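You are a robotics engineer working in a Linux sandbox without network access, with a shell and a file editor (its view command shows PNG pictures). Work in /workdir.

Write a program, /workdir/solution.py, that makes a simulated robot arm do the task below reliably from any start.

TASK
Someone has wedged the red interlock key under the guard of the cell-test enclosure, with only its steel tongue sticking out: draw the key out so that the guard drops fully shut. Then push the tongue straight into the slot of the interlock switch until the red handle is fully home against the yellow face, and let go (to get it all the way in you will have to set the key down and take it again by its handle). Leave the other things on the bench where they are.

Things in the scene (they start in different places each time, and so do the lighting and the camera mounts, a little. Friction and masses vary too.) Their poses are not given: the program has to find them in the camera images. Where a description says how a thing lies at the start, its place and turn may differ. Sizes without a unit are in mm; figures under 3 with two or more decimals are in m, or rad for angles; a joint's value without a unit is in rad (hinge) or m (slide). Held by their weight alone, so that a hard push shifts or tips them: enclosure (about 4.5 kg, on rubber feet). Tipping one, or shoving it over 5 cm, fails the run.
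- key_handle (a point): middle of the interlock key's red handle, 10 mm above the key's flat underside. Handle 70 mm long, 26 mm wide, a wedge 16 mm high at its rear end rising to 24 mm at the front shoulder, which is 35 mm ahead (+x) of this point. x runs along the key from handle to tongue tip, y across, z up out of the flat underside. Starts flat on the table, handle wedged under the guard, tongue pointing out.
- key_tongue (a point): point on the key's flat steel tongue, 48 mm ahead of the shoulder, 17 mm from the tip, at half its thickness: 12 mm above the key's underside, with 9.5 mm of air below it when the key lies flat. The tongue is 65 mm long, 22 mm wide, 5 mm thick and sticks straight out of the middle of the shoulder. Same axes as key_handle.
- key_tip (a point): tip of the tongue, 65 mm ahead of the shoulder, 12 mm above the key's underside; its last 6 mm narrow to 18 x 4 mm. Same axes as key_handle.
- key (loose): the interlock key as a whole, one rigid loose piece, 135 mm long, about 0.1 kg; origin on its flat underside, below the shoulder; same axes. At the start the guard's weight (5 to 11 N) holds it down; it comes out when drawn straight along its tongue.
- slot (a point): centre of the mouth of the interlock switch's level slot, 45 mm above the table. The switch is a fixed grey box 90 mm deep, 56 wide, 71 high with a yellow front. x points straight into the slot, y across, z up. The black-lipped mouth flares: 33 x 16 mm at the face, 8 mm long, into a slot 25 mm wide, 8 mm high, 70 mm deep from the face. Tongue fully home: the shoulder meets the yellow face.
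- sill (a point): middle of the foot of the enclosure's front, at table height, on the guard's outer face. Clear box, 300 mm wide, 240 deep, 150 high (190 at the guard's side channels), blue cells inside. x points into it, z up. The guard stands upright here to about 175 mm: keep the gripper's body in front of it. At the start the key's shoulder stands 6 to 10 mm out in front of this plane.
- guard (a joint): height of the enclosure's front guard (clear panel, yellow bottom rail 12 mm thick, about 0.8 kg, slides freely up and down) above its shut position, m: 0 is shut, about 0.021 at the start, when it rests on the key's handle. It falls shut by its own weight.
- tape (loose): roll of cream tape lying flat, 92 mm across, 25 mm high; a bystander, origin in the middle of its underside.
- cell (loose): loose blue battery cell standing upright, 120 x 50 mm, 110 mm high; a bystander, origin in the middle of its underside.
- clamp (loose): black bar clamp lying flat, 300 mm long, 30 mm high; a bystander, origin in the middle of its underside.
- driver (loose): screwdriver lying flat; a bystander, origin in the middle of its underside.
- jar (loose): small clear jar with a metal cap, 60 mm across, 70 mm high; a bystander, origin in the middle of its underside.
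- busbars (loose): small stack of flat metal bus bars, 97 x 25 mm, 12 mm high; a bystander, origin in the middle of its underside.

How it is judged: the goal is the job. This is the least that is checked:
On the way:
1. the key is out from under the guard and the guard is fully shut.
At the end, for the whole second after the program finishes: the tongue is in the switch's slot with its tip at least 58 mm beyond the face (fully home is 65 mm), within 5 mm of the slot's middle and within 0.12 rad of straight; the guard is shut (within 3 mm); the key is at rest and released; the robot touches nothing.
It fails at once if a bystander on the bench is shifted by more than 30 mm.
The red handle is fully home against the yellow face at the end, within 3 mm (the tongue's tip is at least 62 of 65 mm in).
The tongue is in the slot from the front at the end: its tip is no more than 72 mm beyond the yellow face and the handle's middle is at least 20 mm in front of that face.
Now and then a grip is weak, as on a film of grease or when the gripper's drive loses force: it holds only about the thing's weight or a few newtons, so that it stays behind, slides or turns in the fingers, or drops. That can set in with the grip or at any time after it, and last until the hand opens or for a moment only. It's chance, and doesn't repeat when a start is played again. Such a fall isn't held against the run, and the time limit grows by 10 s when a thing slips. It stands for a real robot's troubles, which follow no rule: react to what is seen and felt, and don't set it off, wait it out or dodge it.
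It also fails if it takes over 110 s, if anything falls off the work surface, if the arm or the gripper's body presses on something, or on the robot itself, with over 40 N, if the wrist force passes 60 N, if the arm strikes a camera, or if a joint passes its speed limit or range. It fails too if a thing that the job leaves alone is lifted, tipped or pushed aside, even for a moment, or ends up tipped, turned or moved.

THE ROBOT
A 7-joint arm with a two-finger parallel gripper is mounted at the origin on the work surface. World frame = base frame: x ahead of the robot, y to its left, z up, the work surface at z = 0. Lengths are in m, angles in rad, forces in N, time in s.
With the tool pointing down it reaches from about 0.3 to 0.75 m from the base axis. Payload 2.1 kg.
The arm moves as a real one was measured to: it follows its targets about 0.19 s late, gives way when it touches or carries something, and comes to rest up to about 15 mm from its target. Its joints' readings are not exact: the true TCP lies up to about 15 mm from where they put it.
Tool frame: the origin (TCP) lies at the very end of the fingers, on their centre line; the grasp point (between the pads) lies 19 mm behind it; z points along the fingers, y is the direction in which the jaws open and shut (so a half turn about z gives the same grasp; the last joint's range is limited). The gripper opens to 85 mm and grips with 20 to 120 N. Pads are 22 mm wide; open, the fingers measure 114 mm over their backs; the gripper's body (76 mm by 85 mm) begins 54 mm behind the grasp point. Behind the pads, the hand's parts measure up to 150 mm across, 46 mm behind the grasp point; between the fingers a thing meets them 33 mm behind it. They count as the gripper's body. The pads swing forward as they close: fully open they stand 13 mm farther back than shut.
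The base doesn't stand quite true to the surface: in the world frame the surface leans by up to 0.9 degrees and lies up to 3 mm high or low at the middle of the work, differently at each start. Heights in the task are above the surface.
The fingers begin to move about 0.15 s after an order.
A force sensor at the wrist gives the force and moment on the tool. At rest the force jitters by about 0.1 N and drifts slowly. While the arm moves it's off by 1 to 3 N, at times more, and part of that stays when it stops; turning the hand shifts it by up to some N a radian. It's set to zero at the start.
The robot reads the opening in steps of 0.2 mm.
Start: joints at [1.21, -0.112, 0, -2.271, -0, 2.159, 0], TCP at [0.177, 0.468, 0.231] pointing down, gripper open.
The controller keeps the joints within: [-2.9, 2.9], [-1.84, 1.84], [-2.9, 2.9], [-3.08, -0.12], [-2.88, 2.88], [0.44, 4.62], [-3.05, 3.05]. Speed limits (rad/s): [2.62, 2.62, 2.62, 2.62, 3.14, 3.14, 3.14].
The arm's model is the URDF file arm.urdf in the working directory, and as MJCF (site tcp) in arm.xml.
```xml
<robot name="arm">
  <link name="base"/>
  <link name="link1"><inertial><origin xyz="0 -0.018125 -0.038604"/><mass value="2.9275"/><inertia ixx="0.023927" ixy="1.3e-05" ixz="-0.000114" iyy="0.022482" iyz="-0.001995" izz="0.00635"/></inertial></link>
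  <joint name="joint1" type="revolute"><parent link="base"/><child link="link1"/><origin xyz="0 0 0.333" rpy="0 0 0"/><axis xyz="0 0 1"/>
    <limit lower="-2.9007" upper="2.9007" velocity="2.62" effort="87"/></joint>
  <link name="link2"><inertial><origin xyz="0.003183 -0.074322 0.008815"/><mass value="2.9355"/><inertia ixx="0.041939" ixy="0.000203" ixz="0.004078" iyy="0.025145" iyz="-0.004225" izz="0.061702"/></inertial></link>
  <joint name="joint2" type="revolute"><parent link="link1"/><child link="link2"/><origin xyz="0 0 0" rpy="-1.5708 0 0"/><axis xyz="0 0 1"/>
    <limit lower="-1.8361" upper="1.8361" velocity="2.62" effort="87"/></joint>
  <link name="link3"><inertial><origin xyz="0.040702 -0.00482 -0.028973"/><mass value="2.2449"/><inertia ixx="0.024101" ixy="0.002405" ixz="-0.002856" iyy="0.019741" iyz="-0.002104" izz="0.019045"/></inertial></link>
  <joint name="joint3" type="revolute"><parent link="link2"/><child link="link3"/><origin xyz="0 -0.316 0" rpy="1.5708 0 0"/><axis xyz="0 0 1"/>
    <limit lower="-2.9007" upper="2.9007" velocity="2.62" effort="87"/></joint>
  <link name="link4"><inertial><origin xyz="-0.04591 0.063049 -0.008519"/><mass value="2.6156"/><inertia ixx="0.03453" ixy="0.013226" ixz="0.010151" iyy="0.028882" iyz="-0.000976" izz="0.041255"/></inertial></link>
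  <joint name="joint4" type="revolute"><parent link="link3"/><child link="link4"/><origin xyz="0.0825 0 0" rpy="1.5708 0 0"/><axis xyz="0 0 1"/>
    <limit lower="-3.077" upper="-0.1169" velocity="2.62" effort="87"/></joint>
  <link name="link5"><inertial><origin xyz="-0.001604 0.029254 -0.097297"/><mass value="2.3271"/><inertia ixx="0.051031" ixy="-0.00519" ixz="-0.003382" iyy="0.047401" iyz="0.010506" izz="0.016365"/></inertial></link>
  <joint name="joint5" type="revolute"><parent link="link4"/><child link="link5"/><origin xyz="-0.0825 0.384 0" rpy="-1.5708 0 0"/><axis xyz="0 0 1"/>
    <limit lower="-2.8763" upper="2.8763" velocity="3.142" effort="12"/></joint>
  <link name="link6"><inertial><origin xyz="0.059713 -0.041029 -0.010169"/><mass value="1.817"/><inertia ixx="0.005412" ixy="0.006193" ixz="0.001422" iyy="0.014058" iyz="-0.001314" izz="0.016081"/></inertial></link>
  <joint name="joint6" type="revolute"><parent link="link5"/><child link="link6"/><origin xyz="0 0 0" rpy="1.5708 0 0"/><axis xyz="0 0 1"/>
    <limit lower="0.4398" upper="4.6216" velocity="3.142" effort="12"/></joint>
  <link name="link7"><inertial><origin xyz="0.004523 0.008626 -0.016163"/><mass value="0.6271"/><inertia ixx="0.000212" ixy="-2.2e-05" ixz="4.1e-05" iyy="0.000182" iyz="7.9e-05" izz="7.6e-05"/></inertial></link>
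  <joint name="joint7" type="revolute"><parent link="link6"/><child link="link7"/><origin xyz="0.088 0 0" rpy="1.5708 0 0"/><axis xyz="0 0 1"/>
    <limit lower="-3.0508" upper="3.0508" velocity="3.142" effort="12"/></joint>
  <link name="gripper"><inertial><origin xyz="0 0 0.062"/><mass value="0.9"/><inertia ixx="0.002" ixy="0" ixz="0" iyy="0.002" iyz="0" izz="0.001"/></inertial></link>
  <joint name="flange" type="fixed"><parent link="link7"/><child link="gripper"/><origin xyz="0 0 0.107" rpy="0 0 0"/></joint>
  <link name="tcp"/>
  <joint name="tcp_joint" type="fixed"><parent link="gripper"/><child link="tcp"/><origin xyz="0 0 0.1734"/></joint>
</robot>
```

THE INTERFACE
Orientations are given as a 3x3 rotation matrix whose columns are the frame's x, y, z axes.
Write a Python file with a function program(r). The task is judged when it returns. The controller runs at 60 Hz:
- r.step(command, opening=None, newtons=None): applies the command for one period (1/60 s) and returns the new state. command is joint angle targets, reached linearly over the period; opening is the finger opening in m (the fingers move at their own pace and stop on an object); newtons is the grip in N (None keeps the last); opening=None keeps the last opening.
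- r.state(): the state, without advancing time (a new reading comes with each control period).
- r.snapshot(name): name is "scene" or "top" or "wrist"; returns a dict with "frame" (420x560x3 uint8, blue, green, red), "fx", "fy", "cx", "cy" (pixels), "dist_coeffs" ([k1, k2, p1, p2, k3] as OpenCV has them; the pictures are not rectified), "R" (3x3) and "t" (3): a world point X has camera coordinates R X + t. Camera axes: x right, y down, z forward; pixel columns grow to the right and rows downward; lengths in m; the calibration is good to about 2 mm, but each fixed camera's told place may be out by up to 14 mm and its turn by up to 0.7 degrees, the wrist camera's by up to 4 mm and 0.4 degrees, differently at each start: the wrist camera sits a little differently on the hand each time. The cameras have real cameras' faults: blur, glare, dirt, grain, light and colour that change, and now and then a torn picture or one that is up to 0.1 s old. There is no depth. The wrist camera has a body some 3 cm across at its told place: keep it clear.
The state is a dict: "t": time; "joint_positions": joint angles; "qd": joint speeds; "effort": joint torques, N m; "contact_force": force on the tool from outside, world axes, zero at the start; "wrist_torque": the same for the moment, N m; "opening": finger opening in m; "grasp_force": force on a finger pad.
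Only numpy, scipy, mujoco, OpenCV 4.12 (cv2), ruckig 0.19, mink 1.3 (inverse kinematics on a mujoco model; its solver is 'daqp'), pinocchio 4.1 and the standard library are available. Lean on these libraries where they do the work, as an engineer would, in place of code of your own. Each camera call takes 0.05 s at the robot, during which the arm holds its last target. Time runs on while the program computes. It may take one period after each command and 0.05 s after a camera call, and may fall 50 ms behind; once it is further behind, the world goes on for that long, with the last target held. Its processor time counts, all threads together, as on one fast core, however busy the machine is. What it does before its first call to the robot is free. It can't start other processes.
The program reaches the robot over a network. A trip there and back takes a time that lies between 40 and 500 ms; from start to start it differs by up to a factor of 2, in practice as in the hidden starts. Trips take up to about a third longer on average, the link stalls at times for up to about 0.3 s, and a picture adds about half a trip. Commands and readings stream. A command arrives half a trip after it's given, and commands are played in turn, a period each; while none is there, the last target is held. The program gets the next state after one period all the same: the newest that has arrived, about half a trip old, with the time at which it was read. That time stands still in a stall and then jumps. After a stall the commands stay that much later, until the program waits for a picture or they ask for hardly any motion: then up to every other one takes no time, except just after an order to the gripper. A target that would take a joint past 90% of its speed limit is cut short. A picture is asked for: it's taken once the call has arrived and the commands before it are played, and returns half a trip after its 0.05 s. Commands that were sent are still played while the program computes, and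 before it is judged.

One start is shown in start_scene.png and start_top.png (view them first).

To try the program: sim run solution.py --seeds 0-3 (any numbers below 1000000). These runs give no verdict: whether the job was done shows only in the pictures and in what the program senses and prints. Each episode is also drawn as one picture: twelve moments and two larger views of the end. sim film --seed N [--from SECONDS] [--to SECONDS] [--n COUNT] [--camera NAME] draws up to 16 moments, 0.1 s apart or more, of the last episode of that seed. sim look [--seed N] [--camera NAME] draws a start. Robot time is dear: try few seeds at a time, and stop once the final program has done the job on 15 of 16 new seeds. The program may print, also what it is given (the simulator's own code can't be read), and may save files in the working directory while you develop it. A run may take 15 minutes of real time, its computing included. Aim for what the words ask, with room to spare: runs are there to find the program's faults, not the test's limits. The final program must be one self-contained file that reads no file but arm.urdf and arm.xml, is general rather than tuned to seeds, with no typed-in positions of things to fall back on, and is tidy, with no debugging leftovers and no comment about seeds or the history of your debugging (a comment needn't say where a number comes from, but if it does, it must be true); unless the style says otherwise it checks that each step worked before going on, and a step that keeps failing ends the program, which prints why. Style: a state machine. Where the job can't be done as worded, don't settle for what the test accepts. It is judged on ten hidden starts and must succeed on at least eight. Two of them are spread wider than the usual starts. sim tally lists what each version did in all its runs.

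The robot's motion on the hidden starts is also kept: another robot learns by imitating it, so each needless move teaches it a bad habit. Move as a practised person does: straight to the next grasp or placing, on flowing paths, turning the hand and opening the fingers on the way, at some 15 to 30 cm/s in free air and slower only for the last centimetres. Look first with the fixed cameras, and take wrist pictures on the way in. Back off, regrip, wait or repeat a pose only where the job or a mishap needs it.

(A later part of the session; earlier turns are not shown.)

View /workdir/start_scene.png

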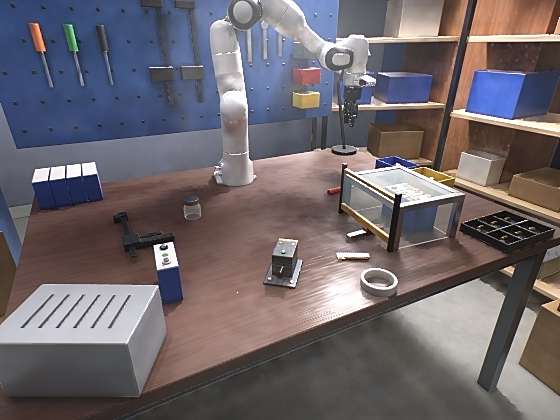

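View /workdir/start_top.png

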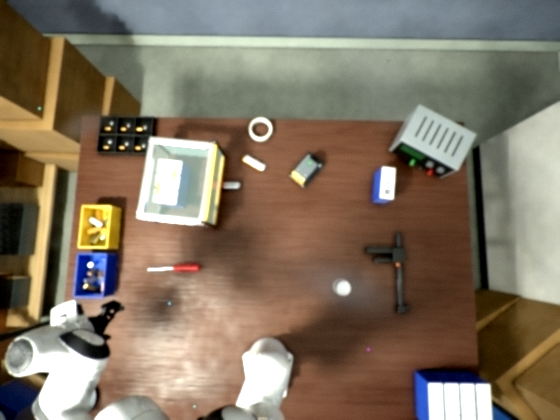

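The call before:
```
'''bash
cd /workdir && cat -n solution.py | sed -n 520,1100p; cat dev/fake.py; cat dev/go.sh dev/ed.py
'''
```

```text
   520	    FLANGE_SPRING, FLANGE_DAMPER = np.repeat([380, 15.0], 3), np.repeat([37, 2.0], 3)
   521	    FRICTION = 0.92 * np.array([0.45, 1.1, 0.82, 0.8, 0.87, 0.84, 0.35])
   522	    OFFSET = np.array([-0.2, -0.4, -0.15, -0.13, 0, 0.03, 0.02])
   523	    LEAD = 0.7  # share of the lag that is made up for
   524	    METRIC = np.array([1, 1, 1, 0.2, 0.3, 0.3])  # m of path for each unit of the hand's coordinates
   525	    ACCELERATION, JERK, JOINT_SPEED = 0.6, 5.0, 1.1
   526	
   527	    def __init__(self, robot, kinematics):
   528	        self.robot, self.kinematics = robot, kinematics
   529	        self.state = robot.state()
   530	        self.q = np.array(self.state["joint_positions"])
   531	        self.goal = kinematics.posture(self.q)
   532	        self.speed, self.acceleration, self.sliding = np.zeros((3, 7))
   533	        self.bias = self.OFFSET.copy()
   534	        self.force, self.load = np.zeros(3), 0.0
   535	        self.stiffness = np.diag(self.JOINT_SPRING)
   536	        self.delay = 0.5  # from giving a command to reading its effect
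   537	        self.opening = None
   538	
   539	    @property
   540	    def pose(self):
   541	        return self.kinematics.posture(self.state["joint_positions"])[:5]
   542	
   543	    def tick(self, goal, force=(0, 0, 0)):
   544	        """One period toward a posture, exerting force on the surroundings."""
   545	        q = self.kinematics.joints(goal, self.q + self.speed * PERIOD)
   546	        speed = (q - self.q) / PERIOD
   547	        self.acceleration += 0.4 * ((speed - self.speed) / PERIOD - self.acceleration)
   548	        self.sliding = np.clip(self.sliding + np.clip((q - self.q) / 0.001, -0.25, 0.25), -1, 1)
   549	        self.force += 0.15 * (np.add(force, (0, 0, self.load)) - self.force)
   550	        self.goal, self.q, self.speed = goal, q, speed
   551	
   552	        inertia, flange, tcp = self.kinematics.dynamics(q)
   553	        self.stiffness = np.diag(self.JOINT_SPRING) + flange.T * self.FLANGE_SPRING @ flange
   554	        damping = np.diag(self.JOINT_DAMPER) + flange.T * self.FLANGE_DAMPER @ flange
   555	        torque = (self.LEAD * (damping @ speed + inertia @ self.acceleration)
   556	                  + self.FRICTION * self.sliding + self.bias + tcp.T @ self.force)
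   557	        target = np.clip(q + np.linalg.solve(self.stiffness, torque),
   558	                         Kinematics.LOW - 0.035, Kinematics.HIGH + 0.035)
   559	        self.state = self.robot.step(target, self.opening, GRIP)
   560	
   561	    def hold(self, seconds, force=(0, 0, 0), until=None):
   562	        """Stay put; returns whether `until` came true in that time."""
   563	        for _ in range(round(seconds / PERIOD)):
   564	            self.tick(self.goal, force)
   565	            if until and until():
   566	                return True
   567	        return False
   568	
   569	    def profile(self, length, speed):
   570	        """A jerk-limited run along a length, and the time it takes to get up to speed."""
   571	        request, run = ruckig.InputParameter(1), ruckig.Trajectory(1)
   572	        request.current_position, request.target_position = [0.0], [length]
   573	        request.max_velocity, request.max_acceleration, request.max_jerk = [speed], [self.ACCELERATION], [self.JERK]
   574	        ruckig.Ruckig(1).calculate(request, run)
   575	        return run, min(run.duration / 2, speed / self.ACCELERATION + self.ACCELERATION / self.JERK)
   576	
   577	    def move(self, *legs, abort=None):
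   578	        """Run through the legs, each speeding up as the one before slows down, which rounds the corners.
   579	
   580	        Brakes and returns False as soon as abort() is true.
   581	        """
   582	        origin = previous = self.goal
   583	        plan, end, last_ramp = [], 0.0, 0.0
   584	        for leg in legs:
   585	            stop = self.kinematics.solve(leg.pose, previous, leg.loose)
   586	            swing = np.abs(stop - previous)[JOINTS].max() + 1e-6
   587	            length = max(np.linalg.norm((stop - previous)[:6] * self.METRIC), 0.12 * swing)
   588	            run, ramp = self.profile(length, min(leg.speed, self.JOINT_SPEED * length / swing))
   589	            start = end - min(ramp, last_ramp)
   590	            plan.append((leg, start, run, (stop - previous) / length))
   591	            previous, end, last_ramp = stop, start + run.duration, ramp
   592	
   593	        clock, pace, aborted = 0.0, 1.0, False
   594	        while clock < end and pace > 0:
   595	            clock += pace * PERIOD
   596	            goal, force = origin.copy(), (0, 0, 0)
   597	            for leg, start, run, direction in plan:
   598	                if clock > start:
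   599	                    goal += direction * run.at_time(min(clock - start, run.duration))[0][0]
   600	                    force = leg.force
   601	                    if leg.opening is not None and not aborted:
   602	                        self.opening = leg.opening
   603	            self.tick(goal, force)
   604	            aborted = aborted or bool(abort and abort())
   605	            pace -= aborted * PERIOD / 0.25
   606	        return not aborted
   607	
   608	    def look(self, camera):
   609	        """Take a picture; its round trip also tells the link's delay."""
   610	        before = self.robot.state()["t"]
   611	        shot = self.robot.snapshot(camera)
   612	        self.state = self.robot.state()
   613	        self.delay = min(self.delay, 0.1 + (self.state["t"] - before) / 1.5)
   614	        return View(shot)
   615	
   616	    def glance(self):
   617	        """A wrist picture at rest in free air. Where the arm has come to rest corrects its later targets."""
   618	        self.hold(0.1)
   619	        view = self.look("wrist")
   620	        error = self.q - self.state["joint_positions"]
   621	        self.bias = self.OFFSET + np.clip(self.bias - self.OFFSET + 0.7 * self.stiffness @ error, -1, 1)
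   622	        return view
   623	
   624	    def relax(self):
   625	        """Make the place where contact holds the hand its goal."""
   626	        self.q = np.array(self.state["joint_positions"])
   627	        self.goal = self.kinematics.posture(self.q)
   628	        self.speed, self.acceleration, self.sliding = np.zeros((3, 7))
   629	
   630	    def close_on(self, width):
   631	        """Shut the fingers; returns whether they stopped on something of that width."""
   632	        self.opening = 0.0
   633	        self.hold(self.delay + 1.0, until=lambda: self.state["grasp_force"] > 0.4 * GRIP and self.holds(width)
   634	                  or self.state["opening"] < width / 2)
   635	        return self.holds(width)
   636	
   637	    def holds(self, width):
   638	        """The pads give by some millimetres, most on the tongue's thin edges."""
   639	        return width - 0.009 < self.state["opening"] < width + 0.004
   640	
   641	    def let_go(self, opening, wait):
   642	        self.opening, self.load = opening, 0.0
   643	        self.hold(wait)
   644	
   645	
   646	# ------------------------------------------------------------------ the job
   647	
   648	class Job:
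   649	    TRIES = 5
   650	
   651	    def __init__(self, arm):
   652	        self.arm = arm
   653	        self.visits = Counter()
   654	        self.trouble = "no reason noted"
   655	        # Where things are thought to be.
   656	        self.sill = self.switch = self.key = None
   657	        self.switch_guesses, self.key_guesses = [], []
   658	        self.trail = []  # where the key may have been left behind on its last way
   659	        self.clutter = self.guard_reference = None
   660	        self.grasp = self.grasp_pitch = None  # from the key to the hand that holds it
   661	        self.registered = self.switch_seen = self.guard_shut = False
   662	
   663	    def run(self):
   664	        state = self.survey_bench
   665	        while state:
   666	            self.visits[state.__name__] += 1
   667	            if self.visits[state.__name__] > self.TRIES + (state == self.find_key) * self.TRIES:
   668	                raise Failure(f"{state.__name__} keeps failing: {self.trouble}")
   669	            if self.arm.state["t"] > TIME_LIMIT + 10 * (self.visits["recover"] > 0):
   670	                raise Failure(f"out of time before {state.__name__}: {self.trouble}")
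   671	            state = state()
   672	
   673	    def report(self, trouble, state):
   674	        self.trouble = trouble
   675	        print(f"{self.arm.state['t']:.1f} s: {trouble}")
   676	        return state
   677	
   678	    # -- states
   679	
   680	    def survey_bench(self):
   681	        """Find the enclosure, the key and the switch with the fixed cameras."""
   682	        views = top, scene = [self.arm.look(camera) for camera in ("top", "scene")]
   683	        sills = survey(views, ENCLOSURE, np.arange(0, np.pi, 0.09), bench_spots(0.011))[0]
   684	        if sum(score for _, score in sills) < 0.8:
   685	            return self.report("the enclosure is not to be seen", self.survey_bench)
   686	        top_sill, scene_sill = (view.fit(ENCLOSURE, pose, (0.01, 0.01, 0, 0.1, 0), density=1.5)[0]
   687	                                for view, (pose, _) in zip(views, sills))
   688	        tongues = [view.best(TONGUE, moved(sill, -STANDOUT, turn=np.pi), (0.012, 0.12), 0.002, (-0.1, 0, 0.1), 1.5, 2)
   689	                   for view, sill in zip(views, (top_sill, scene_sill))]
   690	        (top_key, top_score), (scene_key, scene_score) = tongues
   691	        along_sill = offset(top_sill, top_key)[Y] if top_score > scene_score - 0.2 else offset(scene_sill, scene_key)[Y]
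   692	        self.sill, self.key = top_sill, moved(top_sill, -STANDOUT, along_sill, turn=-np.pi)
   693	
   694	        scene_sill, _ = scene.fit(ENCLOSURE, scene_sill, (0.03, 0.03, 0.02, 0.1, 0), density=1.5)
   695	        self.guard_reference = find_guard(scene, scene_sill)
   696	
   697	        spots = bench_spots(0.007)
   698	        spots = spots[(enclosure_gap(spots, top_sill) > 0.06) & ((spots - top_sill[:3]) @ heading(top_sill) < 0)]
   699	        candidates = survey(views, SWITCH, np.arange(-2.2, 1.3, 0.16), spots)
   700	        (top_switch, top_score), (_, scene_score) = candidates[0]
   701	        self.switch, _ = top.fit(SWITCH, top_switch, (0.01, 0.01, 0, 0.1, 0), density=1.5)
   702	        self.switch_guesses = [max(candidate, key=lambda seen: seen[1])[0] for candidate in candidates]
   703	        self.clutter = Clutter(top, [(ENCLOSURE, top_sill), (KEY, self.key), (SWITCH, self.switch)])
   704	        if top_score < 0.6 or top_score + scene_score < 1.1:
   705	            return self.report("the fixed cameras leave the switch in doubt", self.find_switch)
   706	        return self.find_key
   707	
   708	    def find_switch(self):
   709	        """Look for the switch from above with the wrist camera."""
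   710	        guess = self.switch_guesses.pop(0) if self.switch_guesses else self.switch
   711	        spot = moved(guess, 0.045)
   712	        spot[YAW] = np.arctan2(spot[Y], spot[X]) - 1.2
   713	        spot = moved(spot, -0.02, up=0.2)
   714	        self.arm.move(*self.way_to(spot))
   715	        view = self.arm.glance()
   716	        pose, score = view.best(SWITCH, guess, (0.08, 0.08), 0.004, np.arange(-1.2, 1.21, 0.1), 0.8, 5)
   717	        pose, _ = view.find(STRIP, pose, (0.01, 0.01), 0.1, 0.02)
   718	        pose, match = view.fit(STRIP, pose, (0.01, 0.01, 0.01, 0.1, 0))
   719	        if score < 0.4 or match < 0.7:
   720	            return self.report("the switch is not where it seemed to be", self.find_switch)
   721	        self.switch, self.switch_seen = pose, True
   722	        return self.find_key
   723	
   724	    def find_key(self):
   725	        """Locate the lying key with the wrist camera, and the switch too if the key is in front of it."""
   726	        lost = bool(self.key_guesses)
   727	        guess = self.key_guesses.pop(0) if lost else self.key
   728	        if not self.guard_shut and enclosure_gap(moved(guess, REAR), self.sill) < 0.02:
   729	            spot = moved(guess, TIP + 0.025, -0.005, 0.10, pitch=TONGUE_PITCH)
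   730	        elif lost:
   731	            spot = moved(guess, 0, -0.005, 0.14, pitch=0)
   732	            spot[:3] -= heading(self.sill) * max(0.1 - enclosure_gap(spot, self.sill), 0)
   733	        else:
   734	            ahead = max(0.02, -offset(self.switch, guess)[X] - 0.08) if self.staged(guess) else 0.02
   735	            spot = moved(guess, ahead, -0.005, 0.07, pitch=0)
   736	        wide = lost or not self.registered
   737	        self.arm.move(*self.way_to(spot, 0.085 if wide else 0.065))
   738	        view = self.arm.glance()
   739	        if wide:
   740	            view.blank(view.valid, OPEN_HAND, self.arm.pose, 3)
   741	
   742	        screens = [] if self.guard_shut else [(ENCLOSURE, self.sill)]
   743	        if lost:
   744	            key, _ = view.best(KEY, guess, (0.15, 0.15), 0.004, np.arange(-1.5, 1.51, 0.1), 0.7, 4, screens=screens)
   745	            key, _ = view.find(KEY, key, (0.009, 0.009), 0.1, 0.011, screens)
   746	        elif self.registered:
   747	            key, _ = view.find(KEY, guess, (0.03, 0.02), 0.2, 0.011, screens)
   748	        else:
   749	            key, _ = view.find(KEY, guess, (0.04, 0.04), 0.2, 0.02, screens)
   750	            screens = [(ENCLOSURE, self.sill + (*(key - guess)[:3], 0, 0))]
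   751	        key, match = view.fit(KEY, key, (0.01, 0.01, 0.01, 0.1, 0.1 if lost else 0.02), screens)
   752	        print("key", key.round(4), round(match, 2))
   753	        if match < (0.62 if lost else 0.5):
   754	            self.key_guesses += [guess] if lost else [guess, *self.trail]
   755	            return self.report("the key is not to be seen", self.find_key)
   756	        self.key, self.key_guesses = moved(key, pitch=0), []
   757	        if not self.registered:
   758	            self.register(self.key - guess)
   759	
   760	        if not self.guard_shut and enclosure_gap(moved(key, REAR), self.sill) < 0.004:
   761	            return self.take_tongue
   762	        if not self.guard_shut and not self.check_guard():
   763	            return self.report("the guard stays open though the key is out", self.find_key)
   764	        if not self.staged(key):
   765	            return self.take_tongue
   766	        if self.sight_switch(view) or self.switch_seen:
   767	            return self.take_handle
   768	        self.switch_guesses.insert(0, self.switch)
   769	        return self.report("the switch is not in view", self.find_switch)
   770	
   771	    def take_tongue(self):
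   772	        hand = moved(self.key, TONGUE_GRASP, up=0.0045, pitch=TONGUE_PITCH)
   773	        if not self.take(hand, TONGUE_WIDTH):
   774	            return self.report("the fingers missed the tongue", self.recover)
   775	        return self.draw_key
   776	
< truncated lines 258-366 >
...)
   886	            print("inspect", offset(seated, key).round(4), key[PITCH].round(3), round(match, 2))
   887	            if match > 0.55:
   888	                break
   889	        self.key = moved(key, pitch=0)
   890	        if match <= 0.55 or up < -SLOT_LIFT / 2:
   891	            self.key = moved(self.switch, -TIP)
   892	            return self.dropped("the key is not in the slot")
   893	        if ahead < -0.0018:
   894	            return self.report(f"the handle stands {-1000 * ahead:.0f} mm short of home", self.retake_handle)
   895	        print(f"{self.arm.state['t']:.1f} s: done, the guard is shut and the key is home")
   896	        return None
   897	
   898	    def retake_handle(self):
   899	        """Take the handle of a key that is stuck part of the way in."""
   900	        if not self.take(moved(self.key, HANDLE_GRASP - 0.005, up=0.005), HANDLE_WIDTH):
   901	            return self.report("the fingers missed the handle", self.release)
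   902	        self.arm.load = KEY_WEIGHT
   903	        return self.push_in
   904	
   905	    def put_down(self):
   906	        """Lay the key down before the switch, to take it afresh."""
   907	        place = self.staging_place()
   908	        back = moved(self.switch, offset(self.switch, place)[X], up=SLOT_LIFT)
   909	        self.arm.move(Leg(self.hand_for(back), SLOW), Leg(self.hand_for(place), SLOW))
   910	        self.arm.hold(0.15)
   911	        self.key = place
   912	        self.key_guesses = [place]
   913	        return self.recover
   914	
   915	    def recover(self):
   916	        """Open the hand, which also ends a weak grip, and go and look for the key."""
   917	        self.arm.let_go(0.044, wait=0.3)
   918	        return self.find_key
   919	
   920	    # -- steps shared by the states
   921	
   922	    def dropped(self, trouble):
   923	        self.key = moved(self.key, up=self.switch[Z] - self.key[Z], pitch=0)
   924	        self.key_guesses = [self.key]
   925	        return self.report(trouble, self.recover)
   926	
   927	    def hand_for(self, key):
   928	        return moved(key, *self.grasp, pitch=self.grasp_pitch)
   929	
   930	    def held_key(self):
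   931	        ahead, left, up, turn = self.grasp
   932	        return moved(moved(self.arm.pose, turn=-turn, pitch=0), -ahead, -left, -up)
   933	
   934	    def lost_hold(self, width):
   935	        """Whether the key has left the fingers; until then its pose follows the hand."""
   936	        if self.arm.holds(width):
   937	            self.key = self.held_key()
   938	        return not self.arm.holds(width)
   939	
   940	    def take(self, hand, width):
   941	        """Come down astride the key and shut the fingers on it."""
   942	        arm = self.arm
   943	        arm.move(Leg(moved(hand, up=0.028), BRISK, width + 0.022), Leg(hand, SLOW))
   944	        if not arm.close_on(width):
   945	            return False
   946	        self.grasp, self.grasp_pitch = offset(self.key, arm.pose), arm.pose[PITCH]
   947	        print("take", offset(hand, arm.pose).round(4), (arm.pose - hand)[PITCH].round(3), arm.state["opening"])
   948	        return offset(hand, arm.pose)[Z] < 0.007
   949	
   950	    def way_to(self, spot, opening=0.085):
   951	        """Legs to a spot for looking: up from among the things, over them if it is far, and down."""
   952	        here = self.arm.goal[:5]
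   953	        line = np.linspace(here[:2], spot[:2], 12)
   954	        distance = np.linalg.norm(line[-1] - line[0])
   955	        over_enclosure = enclosure_gap(line, self.sill).min() < 0.045
   956	        cruise = 0.235 if over_enclosure else 0.15 if distance > 0.25 else 0.0
   957	        if distance > 0.06 and switch_gap(line, self.switch).min() < 0.04:
   958	            cruise = max(cruise, self.switch[Z] + 0.10)
   959	        legs = []
   960	        if here[Z] < max(cruise - 0.02, self.key[Z] + 0.035):
   961	            legs.append(Leg(moved(here, up=max(cruise, self.key[Z] + 0.04) - here[Z]), BRISK, loose=True))
   962	        if spot[Z] < cruise:
   963	            legs.append(Leg(moved(spot, up=cruise - spot[Z]), FAST, opening, loose=True))
   964	        return legs + [Leg(spot, FAST if cruise else BRISK, opening, loose=True)]
   965	
   966	    def register(self, shift):
   967	        """Carry what the top camera showed over into the arm's frame, by the key that both have seen."""
   968	        shift = shift * (1, 1, 1, 0, 0)
   969	        self.sill = self.sill + shift
   970	        self.clutter.shift = shift[:2]
   971	        if not self.switch_seen:
   972	            self.switch = self.switch + shift
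   973	        self.registered = True
   974	
   975	    def staged(self, key):
   976	        """Whether the key lies well for being lifted into the slot."""
   977	        ahead, left, _, turn = offset(self.switch, moved(key, TIP))
   978	        return -0.12 < ahead < 0.02 and abs(left) < 0.065 and abs(turn) < 0.5
   979	
   980	    def sight_switch(self, view):
   981	        """Locate the switch in the view that showed the key; both stand on the same surface."""
   982	        switch, _ = view.find(STRIP, moved(self.switch, up=self.key[Z] - self.switch[Z]), (0.035, 0.035), 0.2, 0.011)
   983	        switch, match = view.fit(STRIP, switch, (0.01, 0.01, 0.01, 0.1, 0))
   984	        print("sight", offset(self.switch, switch).round(4), round(match, 2), "dz", round(switch[Z] - self.key[Z], 4))
   985	        if match < 0.8 or abs(switch[Z] - self.key[Z]) > 0.014:
   986	            return False
   987	        height = (switch[Z] + self.key[Z]) / 2
   988	        self.switch, self.key = view.at_height(STRIP, switch, height), view.at_height(KEY, self.key, height)
   989	        self.switch_seen = True
   990	        return True
   991	
   992	    def check_guard(self):
   993	        """Whether the scene camera shows the guard's rails lower than at the start by the handle's height."""
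   994	        start, start_score = self.guard_reference
   995	        guard, score = find_guard(self.arm.look("scene"), start)
   996	        print("guard", round(start_score, 2), round(start[Z] - guard[Z], 3), round(score, 2))
   997	        self.guard_shut = start[Z] - guard[Z] > 0.011 and score > 0.3 * start_score
   998	        return self.guard_shut
   999	
  1000	    # -- planning
  1001	
  1002	    def staging_place(self):
  1003	        """Where to lay the key: in line with the slot, as near as there is room for the fingers."""
  1004	        def cost(choice):
  1005	            standoff, left = choice
  1006	            key = moved(self.switch, -TIP - standoff, left)
  1007	            body = footprint([key], (REAR, TIP - 0.01, 0.013))
  1008	            fingers = footprint([key], (0.036, 0.06, 0.03), (-0.038, -0.012, 0.038))
  1009	            knuckles = footprint([key], (-0.045, 0.068, 0.072))
  1010	            hand = moved(key, HANDLE_GRASP)
  1011	            return (abs(standoff - 0.042) + abs(left)
  1012	                    + 8 * lack(self.clutter.gap(np.hstack([body, fingers])), 0.012)
  1013	                    + 4 * lack(self.clutter.gap(knuckles), 0.004)
  1014	                    + 20 * lack(enclosure_gap(np.hstack([body, knuckles]), self.sill), 0.03)
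  1015	                    + 20 * max(0.3 - np.hypot(hand[X], hand[Y]), 0))
  1016	
  1017	        standoff, left = min(product((0.042, 0.028, 0.07), (0, -0.02, 0.02, -0.04, 0.04)), key=cost)
  1018	        return moved(self.switch, -TIP - standoff, left)
  1019	
  1020	    def handle_pitch(self, hand):
  1021	        """The lean with which the hand can take the handle and push it home; upright but at the ends of its reach."""
  1022	        stops = [hand] + [moved(self.switch, HANDLE_GRASP - back, up=SLOT_LIFT + 0.007) for back in (TIP + 0.01, 0)]
  1023	
  1024	        def effort(pitch):
  1025	            postures = [self.arm.goal]
  1026	            try:
  1027	                for stop in stops:
  1028	                    postures.append(self.arm.kinematics.solve(moved(stop, pitch=pitch), postures[-1]))
  1029	            except Failure:
  1030	                return np.inf
  1031	            return np.abs(np.diff(postures, axis=0)[:, JOINTS]).max(1).sum() + 2 * abs(pitch)
  1032	
  1033	        return 0.0 if effort(0) < 1.5 else min((0, 0.08, 0.16, -0.16, 0.24), key=effort)
  1034	
  1035	    def clear_of_guard(self, key):
  1036	        """The key drawn straight out along its tongue, or aslant if the fingers would hit something."""
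  1037	        travel = max(offset(self.sill, moved(key, REAR))[X], 0) + 0.018
  1038	
  1039	        def cost(veer):
  1040	            fingers = footprint(np.linspace(key, moved(key, travel, veer), 6)[2:], (0.036, TIP, 0.026))
  1041	            return abs(veer) + 8 * (lack(self.clutter.gap(fingers), 0.016) + lack(switch_gap(fingers, self.switch), 0.01))
  1042	
  1043	        return moved(key, travel, min(np.arange(-4, 5) * 0.012, key=cost))
  1044	
  1045	    def carrying_route(self, start, end):
  1046	        """Key poses on the way from start to end: low, so that a drop is harmless, but over or round what is there."""
  1047	        first = moved(start, TONGUE_GRASP)
  1048	        last = moved(first, *offset(first, moved(end, TONGUE_GRASP)))
  1049	        chord = (last - first)[:2]
  1050	        length = np.linalg.norm(chord) + 1e-9
  1051	
  1052	        def route(bulge):
  1053	            via = (first + last) / 2 + bulge / length * np.r_[-chord[Y], chord[X], 0, 0, 0]
  1054	            hands = np.vstack([np.linspace(first, via, 8), np.linspace(via, last, 8)])
  1055	            points = footprint([moved(hand, -TONGUE_GRASP) for hand in hands], (REAR, TIP, 0.013), (0.036, 0.06, 0.026))
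  1056	            if switch_gap(points, self.switch).min() < 0.008:
  1057	                lift, slope = 0.095, 0
  1058	            elif self.clutter.gap(points).min() < 0.012:
  1059	                lift, slope = 0.045, 0
  1060	            else:
  1061	                lift, slope = 0.018, min(0.06 / length, 0.7)
  1062	            stops = [first + slope * (via - first), *([via] if bulge else []), last + slope / 2 * (via - last)]
  1063	            cost = abs(bulge) + 2 * lift + 20 * lack(enclosure_gap(points[2:], self.sill), 0.012)
  1064	            return cost, [moved(stop, -TONGUE_GRASP, up=lift) for stop in stops]
  1065	
  1066	        return min(map(route, np.arange(-3, 4) * 0.03), key=lambda choice: choice[0])[1]
  1067	
  1068	
  1069	def program(r):
  1070	    kinematics = Kinematics()
  1071	    arm = Arm(r, kinematics)
  1072	    try:
  1073	        Job(arm).run()
  1074	    except Failure as failure:
  1075	        print(f"giving up: {failure}")
"""Stand-in arm (identified springs, friction, delay) for testing the motion layer."""
import sys;sys.path.insert(0,'.')
import numpy as np,mujoco,time
from solution import *
class Fake:
    def __init__(s,fs=1.0,lag=14):
        s.m=m=mujoco.MjModel.from_xml_path('arm.xml');m.opt.timestep=1/600;m.opt.gravity[:]=0;m.opt.noslip_iterations=5
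        m.dof_frictionloss[:]=fs*np.array([0.45, 1.1, 0.82, 0.8, 0.87, 0.84, 0.35])
        s.d=mujoco.MjData(m);s.d.qpos[:]=[1.21,-.112,0,-2.271,0,2.159,0];mujoco.mj_forward(m,s.d)
        s.c=[s.d.qpos.copy()]*lag;s.s=[s.read()]*lag;s.peak=0;s.log=[];s.cpeak=0
    def read(s):return dict(t=s.d.time,joint_positions=s.d.qpos.copy(),contact_force=np.zeros(3),opening=.022,grasp_force=80)
    def state(s):return s.s[0]
    def step(s,c,o=None,n=None):
        lim=np.array([2.62]*4+[3.14]*3)
        s.cpeak=max(s.cpeak,(np.abs(c-s.c[-1])*60/lim).max())
        s.c.append(c.copy());a=s.c.pop(0);b=s.c[0];m,d=s.m,s.d
        for i in range(10):
            J=np.zeros((6,7));mujoco.mj_jacBody(m,d,J[:3],J[3:],m.body('gripper').id)
            K=np.diag(Arm.JOINT_SPRING)+J.T*np.repeat([400,15],3)@J;D=np.diag(Arm.JOINT_DAMPER)+J.T*Arm.FLANGE_DAMPER@J
            d.qfrc_applied[:]=K@(a+(b-a)*(i+1)/10-d.qpos)-D@d.qvel-Arm.OFFSET+d.qfrc_bias;mujoco.mj_step(m,d)
        s.peak=max(s.peak,(np.abs(d.qvel)/lim).max());s.s=s.s[1:]+[s.read()];return s.s[0]

def trial(i):
    rng=np.random.default_rng(i)
    hard=[(.443,-.251,-.19),(.43,-.15,-.2),(.41,-.08,-.15),(.7,-.33,-.3),(.45,-.33,-.1),(.4,-.11,-.13),(.45,-.17,-.06),(.42,-.25,-.11),(.62,-.3,0),(.69,-.32,-.04),(.55,-.2,-.9),(.4,-.18,-.21)]
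    sw=hard[i] if i<len(hard) else (rng.uniform(.39,.72),rng.uniform(-.35,-.05),rng.uniform(-.7,0))
    f=Fake(rng.uniform(.9,1.15));k=Kinematics();a=Arm(f,k);out=[];ik=[0];G=[];ot=a.tick;dev=[0]
    def tick(g,force=(0,0,0)):
        ot(g,force);ik[0]=max(ik[0],np.linalg.norm(k.posture(a.q)[:3]-g[:3]));G.append(g[:3])
        dev[0]=max(dev[0],np.linalg.norm(np.array(G[-60:])-k.posture(f.d.qpos)[:3],axis=1).min())
    a.tick=tick
    def rest(n,trim=True):
        t=f.d.time;a.hold(.55);e=(k.posture(a.state['joint_positions'])-a.goal)
        out.append('%s %.1fs e%.0f d%.0f r%.2f q3 %.1f'%(n,t-rest.t,np.linalg.norm(e[:3])*1e3,dev[0]*1e3,a.goal[5],a.q[2]));rest.t=f.d.time;rest.d=max(rest.d,dev[0]);dev[0]=0
        if trim:a.bias=a.bias+.7*a.stiffness@(a.q-a.state['joint_positions'])
    rest.t=rest.d=0
    key=np.array([rng.uniform(.42,.72),rng.uniform(.05,.3),0,rng.uniform(-1.9,-1.3),0]);S=np.array([*sw[:2],0,sw[2],0]);p=0
    try:
        a.move(Leg(moved(key,.09,up=.235,pitch=.08),.3,loose=True),Leg(moved(key,.09,up=.1,pitch=.08),.3,loose=True));rest('look')
        a.move(Leg(moved(key,.048,up=.03,pitch=.08),.2),Leg(moved(key,.048,up=.003,pitch=.08),.08));a.hold(.5)
        a.move(Leg(moved(key,.128,up=.003,pitch=.08),.08),Leg(moved(key,.128,up=.02,pitch=.08),.2),Leg(moved(S,-.06,up=.02,pitch=.08),.2),Leg(moved(S,-.06,up=.003,pitch=.08),.08));rest('down',False)
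        a.move(Leg(moved(S,-.06,up=.04,pitch=.08),.2,loose=True),Leg(moved(S,-.08,up=.07),.2,loose=True));rest('look%.2f'%(a.goal[3]-S[3]))
        j=Job(a);j.switch=S;S[4]=p=j.handle_pitch(moved(S,-.132,up=.007))
        a.move(Leg(moved(S,-.132,up=.035),.2),Leg(moved(S,-.132,up=.007),.08));rest('handle',False)
        a.move(Leg(moved(S,-.1,up=.04),.15));rest('ready')
        a.move(Leg(moved(S,-.025,up=.04),.05));rest('home')
        a.move(Leg(moved(S,-.04,up=.075),.15),Leg(moved(S,-.095,up=.09),.2,loose=True));rest('back%.2f'%(a.goal[3]-S[3]))
    except Failure as e:out.append(str(e))
    if i<len(hard) or rest.d>.006 or f.peak>.5 or len(out)<7 or 'reach' in out[-1]:
        print(np.round(sw,2),'p',p,'ik %.1f peak %.2f cmd %.2f |'%(ik[0]*1e3,f.peak,f.cpeak),' | '.join(out[1:]),flush=True)
if __name__=='__main__':
    from multiprocessing import Pool
    Pool(4).map(trial,range(100),1)
#!/bin/bash
# go.sh seeds [fault]
f=dev/try_$RANDOM.py; (cat solution.py; echo "FAULT=${2:-[]}"; cat dev/wrap.py) > $f; sim run $f --seeds $1 | grep -v '^  printed'; rm $f
def edit(*pairs,f='solution.py'):
    s=open(f).read()
    for a,b in zip(pairs[::2],pairs[1::2]):
        assert s.count(a)==1,(s.count(a),a)
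        s=s.replace(a,b)
    open(f,'w').write(s)
```

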